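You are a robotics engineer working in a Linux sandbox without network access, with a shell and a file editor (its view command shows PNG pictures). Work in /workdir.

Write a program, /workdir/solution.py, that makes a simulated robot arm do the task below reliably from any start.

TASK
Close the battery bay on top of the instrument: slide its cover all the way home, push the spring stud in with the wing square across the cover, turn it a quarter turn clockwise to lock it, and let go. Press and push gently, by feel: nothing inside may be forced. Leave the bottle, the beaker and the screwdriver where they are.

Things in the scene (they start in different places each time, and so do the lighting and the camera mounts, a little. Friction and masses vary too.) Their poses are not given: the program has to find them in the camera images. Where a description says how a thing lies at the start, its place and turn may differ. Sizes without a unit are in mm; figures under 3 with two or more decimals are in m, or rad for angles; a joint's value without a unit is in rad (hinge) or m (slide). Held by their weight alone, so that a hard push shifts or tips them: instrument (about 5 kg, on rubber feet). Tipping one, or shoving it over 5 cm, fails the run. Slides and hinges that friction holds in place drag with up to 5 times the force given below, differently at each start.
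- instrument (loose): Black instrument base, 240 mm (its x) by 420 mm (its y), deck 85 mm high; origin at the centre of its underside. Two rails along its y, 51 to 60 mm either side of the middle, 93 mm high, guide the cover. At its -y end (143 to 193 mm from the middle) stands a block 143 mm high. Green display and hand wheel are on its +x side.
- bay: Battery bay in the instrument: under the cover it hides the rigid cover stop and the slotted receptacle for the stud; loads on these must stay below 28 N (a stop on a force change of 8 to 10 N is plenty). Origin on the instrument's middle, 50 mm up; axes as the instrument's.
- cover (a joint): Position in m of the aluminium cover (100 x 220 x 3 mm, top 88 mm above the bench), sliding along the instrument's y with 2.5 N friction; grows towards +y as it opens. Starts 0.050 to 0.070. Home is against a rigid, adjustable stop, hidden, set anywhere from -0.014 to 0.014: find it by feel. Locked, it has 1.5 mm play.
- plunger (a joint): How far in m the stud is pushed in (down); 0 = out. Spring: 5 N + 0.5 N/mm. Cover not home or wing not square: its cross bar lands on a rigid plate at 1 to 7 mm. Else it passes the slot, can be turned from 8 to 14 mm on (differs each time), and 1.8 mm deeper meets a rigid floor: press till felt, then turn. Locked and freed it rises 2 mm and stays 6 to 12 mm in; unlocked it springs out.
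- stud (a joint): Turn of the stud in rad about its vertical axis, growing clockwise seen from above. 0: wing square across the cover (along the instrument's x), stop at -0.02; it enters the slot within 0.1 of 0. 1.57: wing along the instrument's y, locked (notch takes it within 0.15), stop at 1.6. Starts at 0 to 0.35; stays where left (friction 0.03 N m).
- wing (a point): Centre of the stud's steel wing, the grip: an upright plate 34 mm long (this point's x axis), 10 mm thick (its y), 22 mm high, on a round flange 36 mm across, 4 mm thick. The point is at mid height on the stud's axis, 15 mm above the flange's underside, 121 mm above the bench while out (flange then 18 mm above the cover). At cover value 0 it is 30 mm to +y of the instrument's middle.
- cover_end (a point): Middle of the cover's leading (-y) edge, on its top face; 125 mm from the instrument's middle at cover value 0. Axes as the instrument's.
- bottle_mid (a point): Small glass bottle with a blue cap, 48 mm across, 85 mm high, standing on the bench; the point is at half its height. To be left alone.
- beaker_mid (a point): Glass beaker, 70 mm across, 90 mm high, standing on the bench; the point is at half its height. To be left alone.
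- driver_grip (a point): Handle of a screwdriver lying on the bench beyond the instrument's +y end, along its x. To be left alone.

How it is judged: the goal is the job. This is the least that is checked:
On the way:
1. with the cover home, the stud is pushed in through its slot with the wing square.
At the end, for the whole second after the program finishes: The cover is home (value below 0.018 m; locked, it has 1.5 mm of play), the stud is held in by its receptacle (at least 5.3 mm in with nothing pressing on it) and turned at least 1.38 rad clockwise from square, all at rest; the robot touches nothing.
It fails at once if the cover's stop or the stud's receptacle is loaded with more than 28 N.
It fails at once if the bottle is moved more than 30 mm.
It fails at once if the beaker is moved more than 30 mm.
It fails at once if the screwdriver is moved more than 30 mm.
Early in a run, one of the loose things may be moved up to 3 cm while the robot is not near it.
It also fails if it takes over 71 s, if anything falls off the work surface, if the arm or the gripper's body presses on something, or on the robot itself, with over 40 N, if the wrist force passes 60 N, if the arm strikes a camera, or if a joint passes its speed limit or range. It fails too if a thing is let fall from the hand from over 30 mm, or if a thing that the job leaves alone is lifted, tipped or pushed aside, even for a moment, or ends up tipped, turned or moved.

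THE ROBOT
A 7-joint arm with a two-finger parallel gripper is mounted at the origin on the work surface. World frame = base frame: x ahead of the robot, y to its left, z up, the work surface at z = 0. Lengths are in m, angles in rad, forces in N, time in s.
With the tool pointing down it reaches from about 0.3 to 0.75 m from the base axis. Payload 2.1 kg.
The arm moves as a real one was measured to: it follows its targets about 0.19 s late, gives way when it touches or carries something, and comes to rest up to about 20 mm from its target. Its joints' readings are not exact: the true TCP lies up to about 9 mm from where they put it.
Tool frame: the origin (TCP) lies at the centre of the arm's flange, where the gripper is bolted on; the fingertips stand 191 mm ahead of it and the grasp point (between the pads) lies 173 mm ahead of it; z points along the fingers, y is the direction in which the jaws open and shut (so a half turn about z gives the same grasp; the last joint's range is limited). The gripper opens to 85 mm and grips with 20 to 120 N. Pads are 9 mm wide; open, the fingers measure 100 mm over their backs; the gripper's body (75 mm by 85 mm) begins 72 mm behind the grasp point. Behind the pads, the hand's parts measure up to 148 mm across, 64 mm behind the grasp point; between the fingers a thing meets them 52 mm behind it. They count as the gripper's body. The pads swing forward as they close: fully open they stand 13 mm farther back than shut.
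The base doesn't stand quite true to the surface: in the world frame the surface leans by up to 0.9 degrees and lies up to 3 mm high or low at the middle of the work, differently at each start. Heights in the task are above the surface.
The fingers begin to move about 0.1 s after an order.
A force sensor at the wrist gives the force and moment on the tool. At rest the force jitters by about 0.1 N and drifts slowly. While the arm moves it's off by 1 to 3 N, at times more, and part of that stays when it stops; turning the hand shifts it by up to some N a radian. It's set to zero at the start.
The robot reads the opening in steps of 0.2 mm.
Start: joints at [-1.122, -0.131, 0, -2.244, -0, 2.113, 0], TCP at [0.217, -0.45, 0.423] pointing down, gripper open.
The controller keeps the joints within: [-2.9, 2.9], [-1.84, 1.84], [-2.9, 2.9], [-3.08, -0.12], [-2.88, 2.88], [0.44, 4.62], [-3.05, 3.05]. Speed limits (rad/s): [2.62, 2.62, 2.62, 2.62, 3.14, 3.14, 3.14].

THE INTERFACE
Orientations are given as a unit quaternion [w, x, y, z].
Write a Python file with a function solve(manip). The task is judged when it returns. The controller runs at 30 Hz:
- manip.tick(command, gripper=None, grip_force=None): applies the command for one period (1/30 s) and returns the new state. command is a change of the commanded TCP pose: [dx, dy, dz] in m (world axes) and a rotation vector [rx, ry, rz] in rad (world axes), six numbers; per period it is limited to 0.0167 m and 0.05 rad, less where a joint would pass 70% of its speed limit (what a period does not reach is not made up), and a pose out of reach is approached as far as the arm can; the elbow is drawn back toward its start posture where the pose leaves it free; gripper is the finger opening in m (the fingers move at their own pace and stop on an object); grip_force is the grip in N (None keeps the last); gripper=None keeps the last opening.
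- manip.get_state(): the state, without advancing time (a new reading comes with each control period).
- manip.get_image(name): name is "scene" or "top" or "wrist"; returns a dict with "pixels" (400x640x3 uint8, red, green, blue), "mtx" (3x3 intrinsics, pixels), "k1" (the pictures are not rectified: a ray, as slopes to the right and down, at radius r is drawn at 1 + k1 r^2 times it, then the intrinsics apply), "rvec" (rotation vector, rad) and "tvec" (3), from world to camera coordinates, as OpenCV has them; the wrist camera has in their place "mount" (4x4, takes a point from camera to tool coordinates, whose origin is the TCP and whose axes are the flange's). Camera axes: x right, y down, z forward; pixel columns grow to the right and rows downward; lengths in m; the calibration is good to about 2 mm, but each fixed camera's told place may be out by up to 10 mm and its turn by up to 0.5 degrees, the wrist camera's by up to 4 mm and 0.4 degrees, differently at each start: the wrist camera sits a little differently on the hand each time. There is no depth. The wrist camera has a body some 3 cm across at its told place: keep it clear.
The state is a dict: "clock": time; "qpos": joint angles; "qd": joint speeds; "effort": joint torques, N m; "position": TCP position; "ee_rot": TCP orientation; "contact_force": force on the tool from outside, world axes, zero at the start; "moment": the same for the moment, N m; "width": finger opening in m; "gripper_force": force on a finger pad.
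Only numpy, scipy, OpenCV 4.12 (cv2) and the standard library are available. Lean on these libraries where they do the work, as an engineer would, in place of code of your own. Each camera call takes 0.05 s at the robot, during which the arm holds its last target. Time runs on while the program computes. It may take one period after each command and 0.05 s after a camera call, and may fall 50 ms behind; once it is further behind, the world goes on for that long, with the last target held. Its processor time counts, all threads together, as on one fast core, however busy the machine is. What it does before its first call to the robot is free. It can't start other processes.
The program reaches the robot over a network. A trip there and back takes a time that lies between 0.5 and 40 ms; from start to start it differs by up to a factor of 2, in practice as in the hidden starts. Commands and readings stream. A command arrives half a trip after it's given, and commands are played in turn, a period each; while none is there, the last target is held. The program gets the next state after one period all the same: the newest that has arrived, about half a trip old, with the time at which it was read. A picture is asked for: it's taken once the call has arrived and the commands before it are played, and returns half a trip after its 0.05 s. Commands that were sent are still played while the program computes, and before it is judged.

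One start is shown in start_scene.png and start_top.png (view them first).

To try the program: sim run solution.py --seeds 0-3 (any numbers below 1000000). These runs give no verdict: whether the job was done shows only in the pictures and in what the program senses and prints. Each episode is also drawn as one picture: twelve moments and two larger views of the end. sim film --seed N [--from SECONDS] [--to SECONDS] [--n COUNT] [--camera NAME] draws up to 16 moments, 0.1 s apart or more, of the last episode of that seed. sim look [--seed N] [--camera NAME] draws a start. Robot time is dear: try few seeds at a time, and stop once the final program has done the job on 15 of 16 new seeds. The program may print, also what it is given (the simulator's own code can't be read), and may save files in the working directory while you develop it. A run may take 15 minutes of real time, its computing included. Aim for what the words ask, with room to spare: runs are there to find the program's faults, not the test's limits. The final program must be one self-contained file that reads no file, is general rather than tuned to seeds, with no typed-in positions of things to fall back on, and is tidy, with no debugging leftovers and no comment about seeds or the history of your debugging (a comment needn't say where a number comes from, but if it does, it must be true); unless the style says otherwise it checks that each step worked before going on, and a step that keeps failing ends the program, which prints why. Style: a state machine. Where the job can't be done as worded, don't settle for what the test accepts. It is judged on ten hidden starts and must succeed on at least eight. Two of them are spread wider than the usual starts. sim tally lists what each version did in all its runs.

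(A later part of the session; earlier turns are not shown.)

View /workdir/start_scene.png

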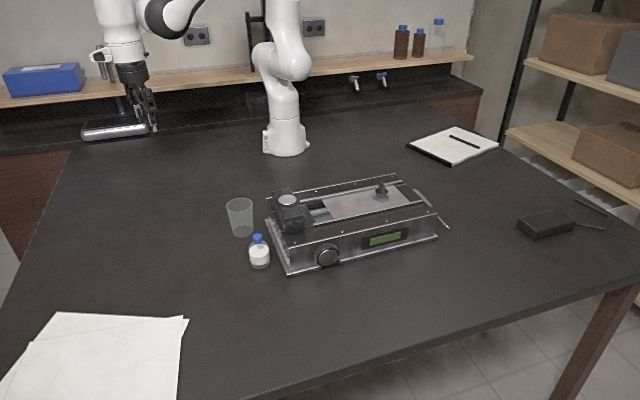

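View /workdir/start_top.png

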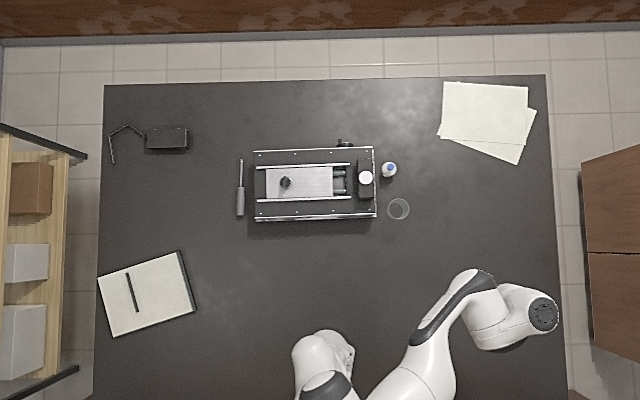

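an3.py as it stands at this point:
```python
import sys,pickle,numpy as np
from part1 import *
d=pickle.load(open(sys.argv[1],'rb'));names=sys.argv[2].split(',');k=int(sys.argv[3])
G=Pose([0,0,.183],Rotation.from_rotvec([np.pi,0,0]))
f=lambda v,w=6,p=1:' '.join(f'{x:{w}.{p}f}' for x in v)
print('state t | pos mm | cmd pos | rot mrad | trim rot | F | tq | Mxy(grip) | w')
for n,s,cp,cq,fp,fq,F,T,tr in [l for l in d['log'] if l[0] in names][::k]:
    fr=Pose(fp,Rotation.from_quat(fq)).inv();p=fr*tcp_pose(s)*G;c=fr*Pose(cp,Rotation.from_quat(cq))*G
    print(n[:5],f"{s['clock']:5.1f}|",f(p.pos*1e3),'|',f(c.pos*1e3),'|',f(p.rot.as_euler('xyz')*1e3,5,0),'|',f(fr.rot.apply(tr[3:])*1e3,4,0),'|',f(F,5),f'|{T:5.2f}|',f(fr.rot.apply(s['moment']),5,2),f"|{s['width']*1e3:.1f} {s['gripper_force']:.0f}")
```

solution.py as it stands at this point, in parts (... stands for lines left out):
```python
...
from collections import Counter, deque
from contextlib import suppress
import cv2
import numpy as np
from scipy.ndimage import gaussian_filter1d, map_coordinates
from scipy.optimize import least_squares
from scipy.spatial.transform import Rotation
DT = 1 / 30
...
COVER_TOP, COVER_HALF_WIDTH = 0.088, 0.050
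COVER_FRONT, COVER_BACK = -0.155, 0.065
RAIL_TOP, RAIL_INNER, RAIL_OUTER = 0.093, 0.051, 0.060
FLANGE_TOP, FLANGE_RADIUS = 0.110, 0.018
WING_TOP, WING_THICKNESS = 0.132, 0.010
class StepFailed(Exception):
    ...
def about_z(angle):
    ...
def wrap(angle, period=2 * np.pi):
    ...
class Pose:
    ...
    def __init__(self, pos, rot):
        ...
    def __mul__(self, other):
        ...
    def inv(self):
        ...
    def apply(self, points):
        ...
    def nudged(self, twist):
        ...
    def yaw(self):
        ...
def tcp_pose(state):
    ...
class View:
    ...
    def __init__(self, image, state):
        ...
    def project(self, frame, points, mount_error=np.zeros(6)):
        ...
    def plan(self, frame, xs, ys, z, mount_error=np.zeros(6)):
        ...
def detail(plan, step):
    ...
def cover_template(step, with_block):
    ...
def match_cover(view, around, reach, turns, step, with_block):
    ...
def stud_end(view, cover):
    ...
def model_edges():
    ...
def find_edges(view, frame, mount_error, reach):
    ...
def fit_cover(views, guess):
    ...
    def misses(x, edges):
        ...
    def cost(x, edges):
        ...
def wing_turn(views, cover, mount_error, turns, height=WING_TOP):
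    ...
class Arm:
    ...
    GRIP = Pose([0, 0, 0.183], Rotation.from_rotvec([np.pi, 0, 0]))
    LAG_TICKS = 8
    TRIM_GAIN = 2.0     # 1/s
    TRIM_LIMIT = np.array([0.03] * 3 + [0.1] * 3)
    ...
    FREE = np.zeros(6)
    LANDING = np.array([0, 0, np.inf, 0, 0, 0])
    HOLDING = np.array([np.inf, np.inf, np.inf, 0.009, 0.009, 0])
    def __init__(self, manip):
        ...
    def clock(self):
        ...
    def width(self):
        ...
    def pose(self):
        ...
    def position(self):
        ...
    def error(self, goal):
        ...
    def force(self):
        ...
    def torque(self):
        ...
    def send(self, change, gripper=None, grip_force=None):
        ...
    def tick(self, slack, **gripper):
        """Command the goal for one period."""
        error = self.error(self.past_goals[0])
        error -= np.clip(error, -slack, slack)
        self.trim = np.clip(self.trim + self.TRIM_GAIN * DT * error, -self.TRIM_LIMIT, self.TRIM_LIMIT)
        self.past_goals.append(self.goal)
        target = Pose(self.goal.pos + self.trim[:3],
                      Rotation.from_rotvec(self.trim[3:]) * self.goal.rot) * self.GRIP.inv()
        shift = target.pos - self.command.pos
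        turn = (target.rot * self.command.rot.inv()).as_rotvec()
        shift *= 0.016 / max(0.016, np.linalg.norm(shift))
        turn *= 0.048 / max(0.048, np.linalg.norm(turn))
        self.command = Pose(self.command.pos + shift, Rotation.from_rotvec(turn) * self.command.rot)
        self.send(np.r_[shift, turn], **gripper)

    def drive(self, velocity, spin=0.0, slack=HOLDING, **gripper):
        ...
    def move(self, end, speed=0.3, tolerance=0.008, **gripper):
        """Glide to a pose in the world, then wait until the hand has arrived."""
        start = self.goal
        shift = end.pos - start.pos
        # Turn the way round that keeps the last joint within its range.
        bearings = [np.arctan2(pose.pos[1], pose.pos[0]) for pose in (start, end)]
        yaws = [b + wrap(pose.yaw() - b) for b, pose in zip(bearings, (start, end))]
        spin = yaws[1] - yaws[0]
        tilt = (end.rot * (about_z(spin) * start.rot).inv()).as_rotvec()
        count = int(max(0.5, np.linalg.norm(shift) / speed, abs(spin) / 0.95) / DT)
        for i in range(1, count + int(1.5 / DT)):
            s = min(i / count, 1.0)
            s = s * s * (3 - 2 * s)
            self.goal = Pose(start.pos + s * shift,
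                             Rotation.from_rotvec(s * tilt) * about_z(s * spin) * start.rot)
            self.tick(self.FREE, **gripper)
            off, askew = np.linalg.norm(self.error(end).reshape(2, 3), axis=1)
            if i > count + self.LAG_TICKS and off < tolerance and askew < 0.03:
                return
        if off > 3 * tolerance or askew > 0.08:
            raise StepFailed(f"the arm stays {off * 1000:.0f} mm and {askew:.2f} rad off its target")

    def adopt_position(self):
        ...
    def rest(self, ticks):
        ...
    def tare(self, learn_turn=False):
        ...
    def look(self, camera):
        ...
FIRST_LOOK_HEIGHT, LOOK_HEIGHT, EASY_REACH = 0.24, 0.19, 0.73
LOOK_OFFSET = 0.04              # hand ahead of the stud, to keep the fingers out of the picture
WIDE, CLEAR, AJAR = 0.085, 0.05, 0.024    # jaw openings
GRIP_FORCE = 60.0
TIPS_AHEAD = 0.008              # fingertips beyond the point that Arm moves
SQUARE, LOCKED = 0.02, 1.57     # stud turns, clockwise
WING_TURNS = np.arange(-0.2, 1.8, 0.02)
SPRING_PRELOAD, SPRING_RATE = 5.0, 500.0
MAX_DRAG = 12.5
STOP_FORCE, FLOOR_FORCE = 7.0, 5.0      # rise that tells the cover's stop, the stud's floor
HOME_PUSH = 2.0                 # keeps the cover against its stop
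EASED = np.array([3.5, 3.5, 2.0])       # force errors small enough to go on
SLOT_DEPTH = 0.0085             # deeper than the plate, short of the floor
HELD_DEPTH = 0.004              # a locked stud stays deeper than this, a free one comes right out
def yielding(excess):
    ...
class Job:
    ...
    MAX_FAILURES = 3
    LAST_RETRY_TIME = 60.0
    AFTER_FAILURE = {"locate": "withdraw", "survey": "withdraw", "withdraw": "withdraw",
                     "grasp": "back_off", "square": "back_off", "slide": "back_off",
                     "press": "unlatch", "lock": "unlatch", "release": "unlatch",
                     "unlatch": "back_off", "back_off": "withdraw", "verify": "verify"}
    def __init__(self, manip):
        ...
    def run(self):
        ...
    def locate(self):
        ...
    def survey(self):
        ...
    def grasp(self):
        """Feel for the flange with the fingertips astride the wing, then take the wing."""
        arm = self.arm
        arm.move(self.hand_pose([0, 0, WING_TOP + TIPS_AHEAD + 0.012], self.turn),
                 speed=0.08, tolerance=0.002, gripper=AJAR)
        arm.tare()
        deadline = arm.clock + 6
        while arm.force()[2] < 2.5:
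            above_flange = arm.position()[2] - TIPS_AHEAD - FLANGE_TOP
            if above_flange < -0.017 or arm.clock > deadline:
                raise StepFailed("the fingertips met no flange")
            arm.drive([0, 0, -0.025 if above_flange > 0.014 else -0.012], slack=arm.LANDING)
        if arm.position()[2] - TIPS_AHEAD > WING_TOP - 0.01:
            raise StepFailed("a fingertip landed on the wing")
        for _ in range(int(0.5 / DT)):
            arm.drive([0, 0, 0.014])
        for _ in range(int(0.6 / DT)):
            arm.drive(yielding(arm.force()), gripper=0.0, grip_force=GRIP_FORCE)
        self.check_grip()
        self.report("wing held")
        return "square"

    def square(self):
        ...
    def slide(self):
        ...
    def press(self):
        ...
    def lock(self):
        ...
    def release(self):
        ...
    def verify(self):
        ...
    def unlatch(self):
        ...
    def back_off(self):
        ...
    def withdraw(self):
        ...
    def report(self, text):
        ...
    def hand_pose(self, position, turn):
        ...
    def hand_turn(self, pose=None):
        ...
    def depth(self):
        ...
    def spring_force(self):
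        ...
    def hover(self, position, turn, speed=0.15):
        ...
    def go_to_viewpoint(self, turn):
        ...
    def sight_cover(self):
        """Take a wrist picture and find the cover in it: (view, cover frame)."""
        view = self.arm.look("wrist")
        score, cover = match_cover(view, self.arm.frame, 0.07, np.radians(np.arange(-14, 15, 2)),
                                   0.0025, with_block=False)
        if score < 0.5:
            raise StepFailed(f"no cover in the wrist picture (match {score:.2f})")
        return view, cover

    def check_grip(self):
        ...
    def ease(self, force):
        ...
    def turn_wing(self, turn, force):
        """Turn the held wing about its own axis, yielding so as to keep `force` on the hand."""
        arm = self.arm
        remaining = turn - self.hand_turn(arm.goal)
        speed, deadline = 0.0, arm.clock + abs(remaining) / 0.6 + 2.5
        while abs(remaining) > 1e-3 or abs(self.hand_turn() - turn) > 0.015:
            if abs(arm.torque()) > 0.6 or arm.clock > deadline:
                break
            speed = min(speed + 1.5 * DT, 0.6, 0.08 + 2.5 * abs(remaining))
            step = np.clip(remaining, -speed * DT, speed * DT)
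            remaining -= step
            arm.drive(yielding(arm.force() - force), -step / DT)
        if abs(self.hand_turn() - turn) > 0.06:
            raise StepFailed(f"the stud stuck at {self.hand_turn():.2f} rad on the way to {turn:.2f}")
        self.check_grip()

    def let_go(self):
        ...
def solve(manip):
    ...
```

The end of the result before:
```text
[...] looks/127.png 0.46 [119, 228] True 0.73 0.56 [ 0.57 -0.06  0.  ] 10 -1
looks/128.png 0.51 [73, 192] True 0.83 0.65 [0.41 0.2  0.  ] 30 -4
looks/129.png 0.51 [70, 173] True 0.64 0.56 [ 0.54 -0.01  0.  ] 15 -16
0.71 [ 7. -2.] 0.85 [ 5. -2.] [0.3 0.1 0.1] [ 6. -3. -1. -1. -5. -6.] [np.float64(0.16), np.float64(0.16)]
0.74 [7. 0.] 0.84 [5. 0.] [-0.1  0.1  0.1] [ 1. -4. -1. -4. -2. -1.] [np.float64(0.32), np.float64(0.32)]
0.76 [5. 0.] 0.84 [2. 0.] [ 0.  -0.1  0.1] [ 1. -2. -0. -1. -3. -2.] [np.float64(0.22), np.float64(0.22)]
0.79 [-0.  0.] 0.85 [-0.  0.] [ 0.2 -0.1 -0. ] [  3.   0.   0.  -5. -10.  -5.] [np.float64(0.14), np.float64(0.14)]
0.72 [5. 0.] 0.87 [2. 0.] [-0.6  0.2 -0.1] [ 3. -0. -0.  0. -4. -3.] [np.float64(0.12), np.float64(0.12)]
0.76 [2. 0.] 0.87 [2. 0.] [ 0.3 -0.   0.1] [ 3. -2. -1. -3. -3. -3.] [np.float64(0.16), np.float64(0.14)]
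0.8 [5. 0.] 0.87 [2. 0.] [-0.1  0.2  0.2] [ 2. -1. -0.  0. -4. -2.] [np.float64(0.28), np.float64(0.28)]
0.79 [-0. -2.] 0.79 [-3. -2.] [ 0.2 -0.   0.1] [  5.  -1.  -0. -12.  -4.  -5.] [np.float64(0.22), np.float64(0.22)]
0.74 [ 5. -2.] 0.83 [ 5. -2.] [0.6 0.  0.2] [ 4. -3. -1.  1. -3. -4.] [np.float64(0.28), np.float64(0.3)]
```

```bash
cd /workdir; sed -i 's/np.arange(0, 360, 5)/np.arange(0, 360, 3)/; s/if score < 0.5:/if score < 0.55:/; s/if score < 0.6:/if score < 0.5:/' part2.py
cat part1.py part2.py > solution.py
cat > inj.py <<'E'

_g,_s=Job.grasp,Job.square
n=Counter()
def g(self):
    n['g']+=1
    if n['g']==1: self.arm.frame=self.arm.frame.nudged([0,.015,0,0,0,0])
    return _g(self)
def s(self):
    n['s']+=1
    if n['s']==1:
        self.turn_wing(0.25,[0,0,0]); return 'slide'
    return _s(self)
Job.grasp,Job.square=g,s
E
cat solution.py inj.py dbg.py > test.py; sim run test.py --seeds 108
```

```text
seed 108: ran (48.5 s, 1.4 s of it while the program computed)
  peaks (forces smoothed over 0.04 s; joint_speed as a share of its limit): {'wrist_N': 18.88, 'joint_speed': 0.43}
  printed:
      0.1 s  instrument found (match 0.85)
      8.4 s  stud at [ 0.674 -0.005], turned 0.02 rad
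     12.0 s  grasp failed: a fingertip landed on the wing
     20.2 s  stud at [ 0.674 -0.005], turned 0.02 rad
     25.8 s  wing held
     33.6 s  cover home after 58 mm, drag 11.5 N
     40.3 s  stud on its floor, 11.1 mm in
     43.3 s  stud turned to 1.56 rad
     45.2 s  stud stays 6.7 mm in
     47.1 s  locked: the wing is seen at 1.58 rad
      grasp    Fmin [-3.1 -1.2 -0.4] Fmax [1.  1.  3.2] T 0.04 end [  1.    1.8 124.6] tilt 28 w 7.1
      square   Fmin [-2.9 -0.4 -0.2] Fmax [-0.5  0.4  2. ] T 0.14 end [  0.8   1.8 124.6] tilt 8 w 7.1
      slide    Fmin [-0.5  0.1 -0.7] Fmax [ 1.  18.9  0.3] T 0.14 end [ -0.3 -54.4 123. ] tilt 19 w 7.1
      press    Fmin [-2.4  2.  -0.9] Fmax [ 1.4  5.4 15.5] T 0.06 end [ -0.6 -53.7 111.9] tilt 17 w 7.1
      lock     Fmin [-1.6  0.2 13. ] Fmax [ 1.   2.3 16.8] T 0.15 end [ -0.8 -53.4 112. ] tilt 25 w 7.1
      release  Fmin [-1.1 -0.9 -0.5] Fmax [ 3.1  0.7 15.3] T 0.15 end [  0.2   0.2 163.4] tilt 19 w 50.0
    data/r_1799216748195350483.pkl
seed 108 drawn, picture: /workdir/pics/film_16_108.png
1 run
```

```bash
cd /workdir; python3 an3.py data/r_1799216748195350483.pkl square,slide,press,lock 12
```

```text
state t | pos mm | cmd pos | rot mrad | trim rot | F | tq | Mxy(grip) | w
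squar  25.9|    1.1    1.9  124.6 |   -0.9    2.5  130.4 |     3    -2   -27 |   12   -8   13 |  -2.9  -0.2   2.0 | 0.02|  0.10  0.86  0.02 |7.1 62
squar  26.3|    0.9    1.7  124.6 |   -3.0    2.4  131.8 |     7    -1   -45 |   12   -8   15 |  -2.1   0.3   1.3 | 0.07|  0.25  0.58  0.13 |7.1 62
squar  26.7|    0.8    1.8  124.6 |   -4.0    2.3  132.3 |     5    -1  -166 |   11   -8   -5 |  -1.0  -0.1  -0.2 | 0.14|  0.24  0.26  0.13 |7.1 62
squar  27.1|    0.8    1.8  124.7 |   -4.5    2.5  132.3 |     5    -1  -234 |   11   -7  -24 |  -0.5   0.2  -0.1 | 0.14|  0.27  0.15  0.13 |7.1 62
slide  27.5|    0.7    1.5  124.6 |   -4.7   -4.8  132.1 |     6     0  -248 |   11   -7  -30 |   0.3   1.6  -0.5 | 0.13|  0.79 -0.08  0.12 |7.1 62
slide  27.9|    0.7    1.2  124.6 |   -4.4  -12.8  131.6 |    10     1  -253 |   10   -7  -30 |   0.3   3.9  -0.5 | 0.12|  1.40 -0.08  0.12 |7.1 62
slide  28.3|    0.7    0.8  124.5 |   -4.0  -20.8  131.2 |    14     1  -258 |    9   -8  -26 |   0.5   6.1  -0.6 | 0.11|  2.12 -0.04  0.11 |7.1 62
slide  28.7|    0.7    0.5  124.6 |   -3.8  -28.8  130.8 |    17     0  -262 |    4   -9  -18 |   0.2   9.2  -0.5 | 0.10|  2.97  0.03  0.11 |7.1 62
slide  29.1|    0.7   -1.1  124.5 |   -3.6  -36.8  130.4 |    19    -1  -265 |   -2  -10   -8 |   0.2  11.2  -0.6 | 0.09|  3.40  0.08  0.11 |7.1 62
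slide  29.5|    0.6   -8.2  124.3 |   -3.7  -44.8  130.1 |    18    -1  -260 |   -7  -11    2 |  -0.2  11.1  -0.3 | 0.06|  3.42  0.10  0.07 |7.1 62
slide  29.9|    0.5  -15.0  124.2 |   -3.6  -52.8  130.1 |    18    -1  -255 |  -13  -12    7 |   0.2  11.4  -0.1 | 0.02|  3.42  0.10  0.03 |7.1 61
slide  30.3|    0.4  -21.8  123.9 |   -3.6  -60.8  130.0 |    18    -1  -253 |  -19  -13   10 |  -0.2  11.5  -0.4 | 0.00|  3.42  0.11  0.01 |7.1 61
slide  30.7|    0.2  -28.6  123.7 |   -3.7  -68.8  129.7 |    18    -1  -252 |  -24  -14   12 |  -0.2  11.4  -0.3 |-0.01|  3.42  0.12  0.01 |7.1 61
slide  31.1|    0.1  -35.4  123.5 |   -3.8  -76.8  129.4 |    18    -1  -252 |  -29  -15   14 |  -0.2  11.6  -0.1 |-0.01|  3.43  0.12  0.01 |7.1 61
slide  31.5|    0.0  -42.6  123.3 |   -3.8  -84.8  129.5 |    15    -2  -251 |  -34  -16   15 |  -0.1  11.7  -0.0 |-0.01|  3.47  0.14  0.01 |7.1 61
slide  31.9|   -0.1  -50.5  123.1 |   -3.8  -92.8  129.3 |    13    -3  -251 |  -36  -16   16 |   0.0  11.7  -0.3 |-0.01|  3.50  0.16  0.01 |7.1 61
slide  32.3|   -0.2  -55.7  123.0 |   -4.0 -100.4  129.3 |    12    -3  -249 |  -37  -16   16 |  -0.2  14.4  -0.3 |-0.03|  4.31  0.18 -0.01 |7.1 61
slide  32.7|   -0.2  -55.9  122.9 |   -4.2 -103.6  129.1 |    13    -4  -248 |  -38  -16   14 |  -0.3  15.1  -0.1 |-0.05|  4.73  0.19 -0.01 |7.1 61
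slide  33.1|   -0.2  -56.0  123.0 |   -4.4 -106.8  128.9 |    13    -5  -248 |  -38  -16   12 |  -0.2  16.5  -0.2 |-0.05|  5.17  0.20 -0.01 |7.1 61
slide  33.5|   -0.2  -56.2  122.9 |   -4.7 -110.0  128.7 |    13    -5  -248 |  -39  -15   10 |  -0.5  18.0  -0.1 |-0.05|  5.62  0.20 -0.00 |7.1 61
slide  33.9|   -0.2  -56.1  122.9 |   -4.9 -104.4  128.7 |    13    -5  -248 |  -40  -15    9 |  -0.3  18.1  -0.1 |-0.05|  5.31  0.19 -0.00 |7.1 61
slide  34.3|   -0.2  -55.7  122.9 |   -5.1  -94.4  128.7 |    13    -5  -247 |  -41  -14    7 |  -0.2  14.4   0.1 |-0.04|  4.19  0.13 -0.00 |7.1 62
slide  34.7|   -0.3  -55.4  122.9 |   -5.1  -86.0  128.7 |    11    -6  -243 |  -42  -13    3 |   0.2  11.4  -0.1 |-0.06|  3.43  0.04 -0.04 |7.1 61
slide  35.1|   -0.3  -55.0  122.9 |   -4.8  -79.3  128.7 |     8    -7  -238 |  -42  -12   -5 |   0.5   9.5   0.1 |-0.09|  2.86 -0.03 -0.07 |7.1 62
slide  35.5|   -0.3  -54.7  123.0 |   -4.3  -74.3  128.7 |     2    -9  -243 |  -42  -12  -13 |   0.5   7.3  -0.2 |-0.05|  2.32 -0.14 -0.02 |7.1 62
slide  35.9|   -0.3  -54.5  123.0 |   -3.7  -70.7  128.4 |    -1   -11  -248 |  -42  -12  -16 |   1.0   5.8  -0.5 |-0.00|  1.96 -0.20  0.02 |7.1 62
press  36.3|   -0.3  -54.4  123.0 |   -2.9  -68.2  124.7 |    -4   -12  -250 |  -42  -12  -17 |   1.1   4.7  -0.7 | 0.02|  1.71 -0.23  0.03 |7.1 62
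press  36.7|   -0.3  -54.2  122.9 |   -1.9  -66.3  119.9 |    -6   -12  -250 |  -42  -12  -17 |   1.4   4.0  -0.3 | 0.02|  1.54 -0.29  0.04 |7.1 62
press  37.1|   -0.3  -54.2  122.9 |   -0.9  -64.9  115.1 |    -6   -12  -251 |  -41  -11  -16 |   0.8   3.4   2.4 | 0.03|  1.39 -0.07  0.04 |7.1 62
press  37.5|   -0.3  -54.2  122.2 |   -0.7  -63.9  110.3 |    -6   -12  -251 |  -39  -11  -16 |  -0.0   3.1   4.6 | 0.03|  1.27  0.15  0.04 |7.1 62
press  37.9|   -0.3  -54.1  120.7 |   -1.1  -63.0  105.5 |    -7   -12  -251 |  -38  -11  -16 |  -0.9   2.9   6.9 | 0.03|  1.17  0.39  0.04 |7.1 62
press  38.3|   -0.3  -53.9  120.0 |   -2.0  -62.4  101.7 |    -6   -13  -250 |  -37  -11  -15 |  -1.4   2.7   9.3 | 0.03|  1.07  0.58  0.04 |7.1 63
press  38.7|   -0.4  -53.9  117.5 |   -2.8  -62.0   97.7 |    -5   -15  -250 |  -35   -9  -15 |  -0.6   2.3   9.3 | 0.06|  1.07  0.43  0.07 |7.1 63
press  39.1|   -0.5  -53.8  114.8 |   -3.4  -61.6   92.9 |    -5   -16  -250 |  -34   -6  -15 |  -0.3   2.7   9.7 | 0.04|  1.12  0.28  0.04 |7.1 63
press  39.5|   -0.4  -53.7  112.1 |   -4.3  -61.4   89.0 |    -5   -15  -250 |  -33   -4  -15 |  -2.3   2.0  13.4 | 0.04|  0.96  0.88  0.05 |7.1 63
press  39.9|   -0.5  -53.7  112.0 |   -6.1  -61.4   86.2 |    -5   -15  -250 |  -32   -1  -15 |  -2.0   2.1  14.2 | 0.04|  0.98  0.76  0.04 |7.1 63
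press  40.3|   -0.5  -53.7  111.9 |   -7.4  -61.3   83.4 |    -5   -15  -250 |  -31    1  -15 |  -1.5   2.1  15.4 | 0.04|  0.99  0.62  0.03 |7.1 63
lock  40.7|   -0.6  -53.6  111.9 |   -8.6  -60.0   83.9 |    -5   -15  -272 |  -30    4  -14 |  -1.5   1.6  16.4 | 0.11|  0.80  0.64  0.15 |7.1 64
lock  41.1|   -0.6  -53.5  112.0 |   -9.6  -58.5   85.2 |   -10   -20  -445 |  -27    6   -2 |  -0.7   2.2  15.1 | 0.13|  1.03  0.23  0.14 |7.1 64
lock  41.5|   -0.8  -53.5  112.1 |   -9.6  -57.1   85.1 |    -4   -21  -676 |  -18   10   -3 |   0.5   1.3  13.5 | 0.13|  0.89 -0.11  0.14 |7.1 63
lock  41.9|   -0.8  -53.5  112.0 |   -9.0  -55.9   84.2 |     4   -17  -918 |  -13   13   -6 |   0.5   1.3  13.7 | 0.13|  0.71  0.10  0.14 |7.1 63
lock  42.3|   -0.8  -53.5  112.0 |   -8.7  -54.9   84.1 |     9   -14 -1159 |  -11   15   -7 |   0.1   1.4  14.5 | 0.14|  0.56  0.41  0.14 |7.1 63
lock  42.7|   -0.8  -53.5  112.0 |   -9.3  -54.2   84.6 |    12   -11 -1389 |  -10   18   -8 |  -0.7   0.6  15.1 | 0.15|  0.44  0.52  0.14 |7.1 64
lock  43.1|   -0.8  -53.5  112.0 |   -9.9  -53.8   84.9 |    13   -10 -1517 |   -8   21  -19 |  -1.0   0.6  14.9 | 0.14|  0.43  0.54  0.14 |7.1 64
```

```bash
cd /workdir; sed -i "s/turn_wing(0.25/turn_wing(0.7/; s/if n\['g'\]==1/if n['g']==0/" inj.py; cat solution.py inj.py dbg.py > test.py; sim run test.py --seeds 105; awk 'length>100{print FILENAME": "FNR": "length}' solution.py; python3 -m pyflakes solution.py
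```

```text
seed 105: ran (46.76 s, 0.76 s of it while the program computed)
  peaks (forces smoothed over 0.04 s; joint_speed as a share of its limit): {'wrist_N': 19.67, 'joint_speed': 0.43}
  printed:
      0.1 s  instrument found (match 0.84)
      8.3 s  stud at [0.611 0.233], turned 0.08 rad
     14.3 s  wing held
     21.2 s  cover home after 50 mm, drag 4.1 N
     25.7 s  press failed: the stud landed on the plate, 4.3 mm in
     32.6 s  cover home after 2 mm, drag 4.1 N
     38.1 s  stud on its floor, 13.2 mm in
     41.5 s  stud turned to 1.56 rad
     43.5 s  stud stays 8.8 mm in
     45.4 s  locked: the wing is seen at 1.58 rad
      grasp    Fmin [-2.4 -0.8 -0.8] Fmax [1.3 0.8 3.9] T 0.03 end [  0.8   3.1 121.9] tilt 31 w 7.1
      square   Fmin [-2.4 -0.1 -1.5] Fmax [0.5 0.7 2.6] T 0.14 end [  0.4   3.  122. ] tilt 11 w 7.1
      slide    Fmin [-0.6  0.4 -2.4] Fmax [ 2.1 11.6  2. ] T 0.15 end [ -0.8 -45.7 120.5] tilt 18 w 7.1
      press    Fmin [-3.6  1.6 -2. ] Fmax [ 2.   5.4 16.3] T 0.14 end [ -0.6 -45.  107.4] tilt 13 w 7.1
      lock     Fmin [-4.7  0.7 14.3] Fmax [ 1.1  2.8 19.1] T 0.28 end [ -1.6 -44.6 107.5] tilt 20 w 7.1
      release  Fmin [-0.9 -1.1 -0.8] Fmax [ 3.1  1.  14.8] T 0.29 end [-1.500e+00  1.000e-01  1.593e+02] tilt 15 w 50.0
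    data/r_1799216870463092766.pkl
seed 105 drawn, picture: /workdir/pics/film_17_105.png
1 run
solution.py: 292: 103
solution.py: 329: 101
solution.py: 628: 102
```

```bash
cd /workdir; python3 - <<'E'
def rep(a,b):
    global s
    assert a in s,a
    s=s.replace(a,b)
s=open('solution.py').read()
rep('''        self.trim = np.clip(self.trim + self.TRIM_GAIN * DT * error, -self.TRIM_LIMIT, self.TRIM_LIMIT)
''','''        self.trim += self.TRIM_GAIN * DT * error
        self.trim = np.clip(self.trim, -self.TRIM_LIMIT, self.TRIM_LIMIT)
''')
rep('the arm stays {off * 1000:.0f} mm and {askew:.2f} rad off its target','the arm stays {off * 1000:.0f} mm and {askew:.2f} rad off target')
rep('rad on the way to {turn:.2f}','rad, not {turn:.2f}')
rep('''            above_flange = arm''','''            above_flange = arm''')
rep('''        for _ in range(int(0.5 / DT)):
            arm.drive([0, 0, 0.014])''','''        for _ in range(int(0.5 / DT)):      # take the weight off the flange
            arm.drive([0, 0, 0.014])''')
open('solution.py','w').write(s)
E
python3 -m pyflakes solution.py; sed -n 225,640p solution.py | head -220; sim run solution.py --seeds 2000-2007
```

```text
class Arm:
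    """Moves the point between the fingertips, in the axes of `frame`.

    Its orientation is counted from "pointing down", so yaw 0 has the jaws along the frame's y.
    A slow integrator (the trim) takes out the error that the joints' friction leaves.
    """

    GRIP = Pose([0, 0, 0.183], Rotation.from_rotvec([np.pi, 0, 0]))
    LAG_TICKS = 8
    TRIM_GAIN = 2.0     # 1/s
    TRIM_LIMIT = np.array([0.03] * 3 + [0.1] * 3)
    # Slack: the error on each world axis that the trim leaves alone. Where contact holds
    # the hand, trimming would only build up force.
    FREE = np.zeros(6)
    LANDING = np.array([0, 0, np.inf, 0, 0, 0])
    HOLDING = np.array([np.inf, np.inf, np.inf, 0.009, 0.009, 0])

    def __init__(self, manip):
        self.manip = manip
        self.state = manip.get_state()
        self.command = tcp_pose(self.state)
        self.home = self.goal = self.command * self.GRIP
        self.past_goals = deque([self.goal], maxlen=self.LAG_TICKS)
        self.trim = np.zeros(6)
        self.frame = Pose(np.zeros(3), Rotation.identity())
        self.loads = deque([np.zeros(6)], maxlen=4)
        self.zero, self.zero_yaw = np.zeros(6), 0.0
        self.turning_bias = np.zeros(3)

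    @property
    def clock(self):
        return self.state["clock"]

    @property
    def width(self):
        return self.state["width"]

    def pose(self):
        """The measured pose in the world."""
        return tcp_pose(self.state) * self.GRIP

    def position(self):
        """The measured position in the frame."""
        return self.frame.inv().apply(self.pose().pos)

    def error(self, goal):
        pose = self.pose()
        return np.r_[goal.pos - pose.pos, (goal.rot * pose.rot.inv()).as_rotvec()]

    def force(self):
        """The smoothed force on the tool in the frame's axes, less the sensor's bias."""
        turned = about_z(self.pose().yaw() - self.zero_yaw).apply(self.turning_bias)
        force = np.mean(self.loads, 0)[:3] - self.zero[:3] - (turned - self.turning_bias)
        return self.frame.rot.inv().apply(force)

    def torque(self):
        """The smoothed moment about the tool's axis."""
        return (np.mean(self.loads, 0)[3:] - self.zero[3:]) @ self.pose().rot.apply([0, 0, 1])

    def send(self, change, gripper=None, grip_force=None):
        self.state = self.manip.tick(change, gripper, grip_force)
        self.loads.append(np.r_[self.state["contact_force"], self.state["moment"]])

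    def tick(self, slack, **gripper):
        """Command the goal for one period."""
        error = self.error(self.past_goals[0])
        error -= np.clip(error, -slack, slack)
        self.trim += self.TRIM_GAIN * DT * error
        self.trim = np.clip(self.trim, -self.TRIM_LIMIT, self.TRIM_LIMIT)
        self.past_goals.append(self.goal)
        target = Pose(self.goal.pos + self.trim[:3],
                      Rotation.from_rotvec(self.trim[3:]) * self.goal.rot) * self.GRIP.inv()
        shift = target.pos - self.command.pos
        turn = (target.rot * self.command.rot.inv()).as_rotvec()
        shift *= 0.016 / max(0.016, np.linalg.norm(shift))
        turn *= 0.048 / max(0.048, np.linalg.norm(turn))
        self.command = Pose(self.command.pos + shift, Rotation.from_rotvec(turn) * self.command.rot)
        self.send(np.r_[shift, turn], **gripper)

    def drive(self, velocity, spin=0.0, slack=HOLDING, **gripper):
        """One period with the goal moving at a velocity and a spin about the frame's z."""
        turn = Rotation.from_rotvec(self.frame.rot.apply([0, 0, spin * DT]))
        self.goal = Pose(self.goal.pos + self.frame.rot.apply(velocity) * DT, turn * self.goal.rot)
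        self.tick(slack, **gripper)

    def move(self, end, speed=0.3, tolerance=0.008, **gripper):
        """Glide to a pose in the world, then wait until the hand has arrived."""
        start = self.goal
        shift = end.pos - start.pos
        # Turn the way round that keeps the last joint within its range.
        bearings = [np.arctan2(pose.pos[1], pose.pos[0]) for pose in (start, end)]
        yaws = [b + wrap(pose.yaw() - b) for b, pose in zip(bearings, (start, end))]
        spin = yaws[1] - yaws[0]
        tilt = (end.rot * (about_z(spin) * start.rot).inv()).as_rotvec()
        count = int(max(0.5, np.linalg.norm(shift) / speed, abs(spin) / 0.95) / DT)
        for i in range(1, count + int(1.5 / DT)):
            s = min(i / count, 1.0)
            s = s * s * (3 - 2 * s)
            self.goal = Pose(start.pos + s * shift,
                             Rotation.from_rotvec(s * tilt) * about_z(s * spin) * start.rot)
            self.tick(self.FREE, **gripper)
            off, askew = np.linalg.norm(self.error(end).reshape(2, 3), axis=1)
            if i > count + self.LAG_TICKS and off < tolerance and askew < 0.03:
                return
        if off > 3 * tolerance or askew > 0.08:
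            raise StepFailed(f"the arm stays {off * 1000:.0f} mm and {askew:.2f} rad off target")

    def adopt_position(self):
        """Make the place where the hand is its goal, leaving the command as it is."""
        self.trim[:3] += self.goal.pos - self.pose().pos
        self.goal = Pose(self.pose().pos, self.goal.rot)
        self.past_goals.extend([self.goal] * self.LAG_TICKS)

    def rest(self, ticks):
        for _ in range(ticks):
            self.send(np.zeros(6))

    def tare(self, learn_turn=False):
        """Zero the sensor in free air.

        Part of its bias turns with the hand. With `learn_turn`, that part is worked out from
        this zero and the one before, which must have been taken at a quite different yaw.
        """
        self.rest(8)
        zero, yaw = np.mean(self.loads, 0), self.pose().yaw()
        if learn_turn:
            change = np.eye(2) - about_z(self.zero_yaw - yaw).as_matrix()[:2, :2]
            self.turning_bias = np.r_[np.linalg.solve(change, (zero - self.zero)[:2]), 0]
        else:
            self.turning_bias = about_z(yaw - self.zero_yaw).apply(self.turning_bias)
        self.zero, self.zero_yaw = zero, yaw

    def look(self, camera):
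        image = self.manip.get_image(camera)
        self.rest(1)
        return View(image, self.state)


# -------------------------------------------------------------------------------- job

FIRST_LOOK_HEIGHT, LOOK_HEIGHT, EASY_REACH = 0.24, 0.19, 0.73
LOOK_OFFSET = 0.04              # hand ahead of the stud, to keep the fingers out of the picture
WIDE, CLEAR, AJAR = 0.085, 0.05, 0.024    # jaw openings
GRIP_FORCE = 60.0
TIPS_AHEAD = 0.008              # fingertips beyond the point that Arm moves
SQUARE, LOCKED = 0.02, 1.57     # stud turns, clockwise
WING_TURNS = np.arange(-0.2, 1.8, 0.02)
SPRING_PRELOAD, SPRING_RATE = 5.0, 500.0
MAX_DRAG = 12.5
STOP_FORCE, FLOOR_FORCE = 7.0, 5.0      # rise that tells the cover's stop, the stud's floor
HOME_PUSH = 2.0                 # keeps the cover against its stop
EASED = np.array([3.5, 3.5, 2.0])       # force errors small enough to go on
SLOT_DEPTH = 0.0085             # deeper than the plate, short of the floor
HELD_DEPTH = 0.004              # a locked stud stays deeper than this, a free one comes right out


def yielding(excess):
    """Velocity that eases off an unwanted force."""
    return np.clip(0.002 * np.asarray(excess), -0.025, 0.025)


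class Job:
    """The state machine. Each state does one step, checks it and returns the next state."""

    MAX_FAILURES = 3
    LAST_RETRY_TIME = 60.0
    AFTER_FAILURE = {"locate": "withdraw", "survey": "withdraw", "withdraw": "withdraw",
                     "grasp": "back_off", "square": "back_off", "slide": "back_off",
                     "press": "unlatch", "lock": "unlatch", "release": "unlatch",
                     "unlatch": "back_off", "back_off": "withdraw", "verify": "verify"}

    def __init__(self, manip):
        self.arm = Arm(manip)
        self.heading = 0.0      # hand's yaw in the cover frame with the wing square: 0 or pi
        self.turn = 0.0         # the wing's turn, as last seen
        self.drag = MAX_DRAG    # the cover's friction, as last felt
        self.out_height = 0.0   # the hand's height with the stud out

    def run(self):
        name, failures = "locate", Counter()
        while name != "done":
            try:
                name = getattr(self, name)()
            except StepFailed as why:
                self.report(f"{name} failed: {why}")
                failures[name] += 1
                if failures[name] >= self.MAX_FAILURES or self.arm.clock > self.LAST_RETRY_TIME:
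                    self.report(f"giving up: no tries or time left for {name}")
                    self.let_go()
                    return
                name = self.AFTER_FAILURE[name]

    # States.

    def locate(self):
        """Find the instrument in the top picture and go there."""
        arm = self.arm
        middle_of_reach = Pose([0.5, 0, 0], Rotation.identity())
        view = arm.look("top")
        score, cover = match_cover(view, middle_of_reach, 0.5,
                                   np.radians(np.arange(0, 360, 3)), 0.005, with_block=True)
        if score < 0.55:
            raise StepFailed(f"no instrument in the top picture (match {score:.2f})")
        self.report(f"instrument found (match {score:.2f})")
        arm.frame = cover = stud_end(view, cover)
        # Of the two equal grasps, take the one that keeps the last joint near mid range.
        bearing = np.arctan2(cover.pos[1], cover.pos[0])
        self.heading = 0.0 if np.cos(bearing - cover.yaw() + LOCKED / 2) > 0 else np.pi
        self.hover([0, 0, FIRST_LOOK_HEIGHT], 0.0, speed=0.3)
        return "survey"

    def survey(self):
        """Measure the stud's place and turn with the hand at two yaws."""
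        arm = self.arm
        _, arm.frame = self.sight_cover()
        self.go_to_viewpoint(LOCKED)
        arm.tare()
        turned = arm.look("wrist")
        self.go_to_viewpoint(0.0)
        arm.tare(learn_turn=True)
seed 2000: ran (35.73 s, 1.28 s of it while the program computed)
  peaks (forces smoothed over 0.04 s; joint_speed as a share of its limit): {'wrist_N': 19.43, 'joint_speed': 0.44}
  printed:
      0.1 s  instrument found (match 0.78)
      8.6 s  stud at [0.642 0.109], turned 0.10 rad
     14.6 s  wing held
     15.3 s  wing square (0.034 rad)
     20.6 s  cover home after 52 mm, drag 4.4 N
     26.2 s  stud on its floor, 14.0 mm in
     29.5 s  stud turned to 1.56 rad
     31.6 s  stud stays 9.5 mm in
     33.5 s  verify failed: the wing is seen at 1.30 rad
     34.4 s  locked: the wing is seen at 1.52 rad
seed 2001: ran (34.12 s, 1.21 s of it while the program computed)
  peaks (forces smoothed over 0.04 s; joint_speed as a share of its limit): {'wrist_N': 19.86, 'joint_speed': 0.45}
  printed:
      0.1 s  instrument found (match 0.83)
      8.0 s  stud at [ 0.5   -0.024], turned 0.12 rad
     13.9 s  wing held
     14.9 s  wing square (0.034 rad)
     19.7 s  cover home after 44 mm, drag 4.4 N
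     25.8 s  stud on its floor, 11.7 mm in
     29.1 s  stud turned to 1.56 rad
     30.9 s  stud stays 7.4 mm in
     32.8 s  locked: the wing is seen at 1.56 rad
seed 2002: ran (33.87 s, 1.16 s of it while the program computed)
  peaks (forces smoothed over 0.04 s; joint_speed as a share of its limit): {'wrist_N': 19.25, 'joint_speed': 0.45}
  printed:
      0.1 s  instrument found (match 0.84)
      8.2 s  stud at [0.486 0.105], turned 0.04 rad
     13.1 s  wing held
     14.4 s  wing square (0.035 rad)
     20.0 s  cover home after 71 mm, drag 7.1 N
     25.5 s  stud on its floor, 15.3 mm in
     28.9 s  stud turned to 1.56 rad
     30.7 s  stud stays 11.0 mm in
     32.6 s  locked: the wing is seen at 1.58 rad
seed 2003: ran (36.88 s, 1.14 s of it while the program computed)
  peaks (forces smoothed over 0.04 s; joint_speed as a share of its limit): {'wrist_N': 18.4, 'joint_speed': 0.44}
  printed:
      0.1 s  instrument found (match 0.75)
      8.6 s  stud at [0.559 0.254], turned 0.04 rad
     14.1 s  wing held
     14.6 s  wing square (0.034 rad)
     21.6 s  cover home after 80 mm, drag 8.3 N
     28.5 s  stud on its floor, 15.2 mm in
     31.8 s  stud turned to 1.56 rad
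     33.7 s  stud stays 10.7 mm in
     35.6 s  locked: the wing is seen at 1.58 rad
seed 2004: ran (33.81 s, 1.18 s of it while the program computed)
  peaks (forces smoothed over 0.04 s; joint_speed as a share of its limit): {'wrist_N': 17.51, 'joint_speed': 0.45}
  printed:
      0.1 s  instrument found (match 0.81)
      8.4 s  stud at [0.565 0.082], turned 0.02 rad
     14.0 s  wing held
     14.0 s  wing square (0.018 rad)
     19.4 s  cover home after 60 mm, drag 6.8 N
     25.4 s  stud on its floor, 13.1 mm in
     28.8 s  stud turned to 1.56 rad
     30.6 s  stud stays 8.8 mm in
     32.5 s  locked: the wing is seen at 1.58 rad
seed 2005: ran (32.99 s, 1.14 s of it while the program computed)
  peaks (forces smoothed over 0.04 s; joint_speed as a share of its limit): {'wrist_N': 18.23, 'joint_speed': 0.45}
  printed:
      0.1 s  instrument found (match 0.90)
      7.9 s  stud at [0.459 0.033], turned 0.22 rad
     13.7 s  wing held
     14.8 s  wing square (0.034 rad)
     19.6 s  cover home after 52 mm, drag 5.3 N
     24.8 s  stud on its floor, 12.2 mm in
     28.1 s  stud turned to 1.56 rad
     29.8 s  stud stays 8.1 mm in
     31.7 s  locked: the wing is seen at 1.56 rad
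seed 2006: ran (34.71 s, 1.17 s of it while the program computed)
  peaks (forces smoothed over 0.04 s; joint_speed as a share of its limit): {'wrist_N': 19.85, 'joint_speed': 0.45}
  printed:
      0.1 s  instrument found (match 0.85)
      8.2 s  stud at [0.484 0.133], turned 0.36 rad
     14.1 s  wing held
     15.4 s  wing square (0.035 rad)
     20.8 s  cover home after 69 mm, drag 4.3 N
     26.3 s  stud on its floor, 13.9 mm in
     29.7 s  stud turned to 1.56 rad
     31.4 s  stud stays 9.6 mm in
     33.3 s  locked: the wing is seen at 1.56 rad
seed 2007: ran (35.13 s, 1.28 s of it while the program computed)
  peaks (forces smoothed over 0.04 s; joint_speed as a share of its limit): {'wrist_N': 20.55, 'joint_speed': 0.45}
  printed:
      0.1 s  instrument found (match 0.82)
      8.0 s  stud at [0.463 0.034], turned 0.22 rad
     13.7 s  wing held
     14.9 s  wing square (0.034 rad)
     20.4 s  cover home after 52 mm, drag 11.3 N
     26.8 s  stud on its floor, 15.7 mm in
     30.2 s  stud turned to 1.56 rad
     31.9 s  stud stays 11.5 mm in
     33.8 s  locked: the wing is seen at 1.56 rad
seed 2000 drawn, picture: /workdir/pics/film_25_2000.png
seed 2001 drawn, picture: /workdir/pics/film_25_2001.png
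seed 2002 drawn, picture: /workdir/pics/film_25_2002.png
seed 2003 drawn, picture: /workdir/pics/film_25_2003.png
seed 2004 drawn, picture: /workdir/pics/film_25_2004.png
seed 2005 drawn, picture: /workdir/pics/film_25_2005.png
seed 2006 drawn, picture: /workdir/pics/film_25_2006.png
seed 2007 drawn, picture: /workdir/pics/film_25_2007.png
8 run
```

View /workdir/pics/film_25_2000.png

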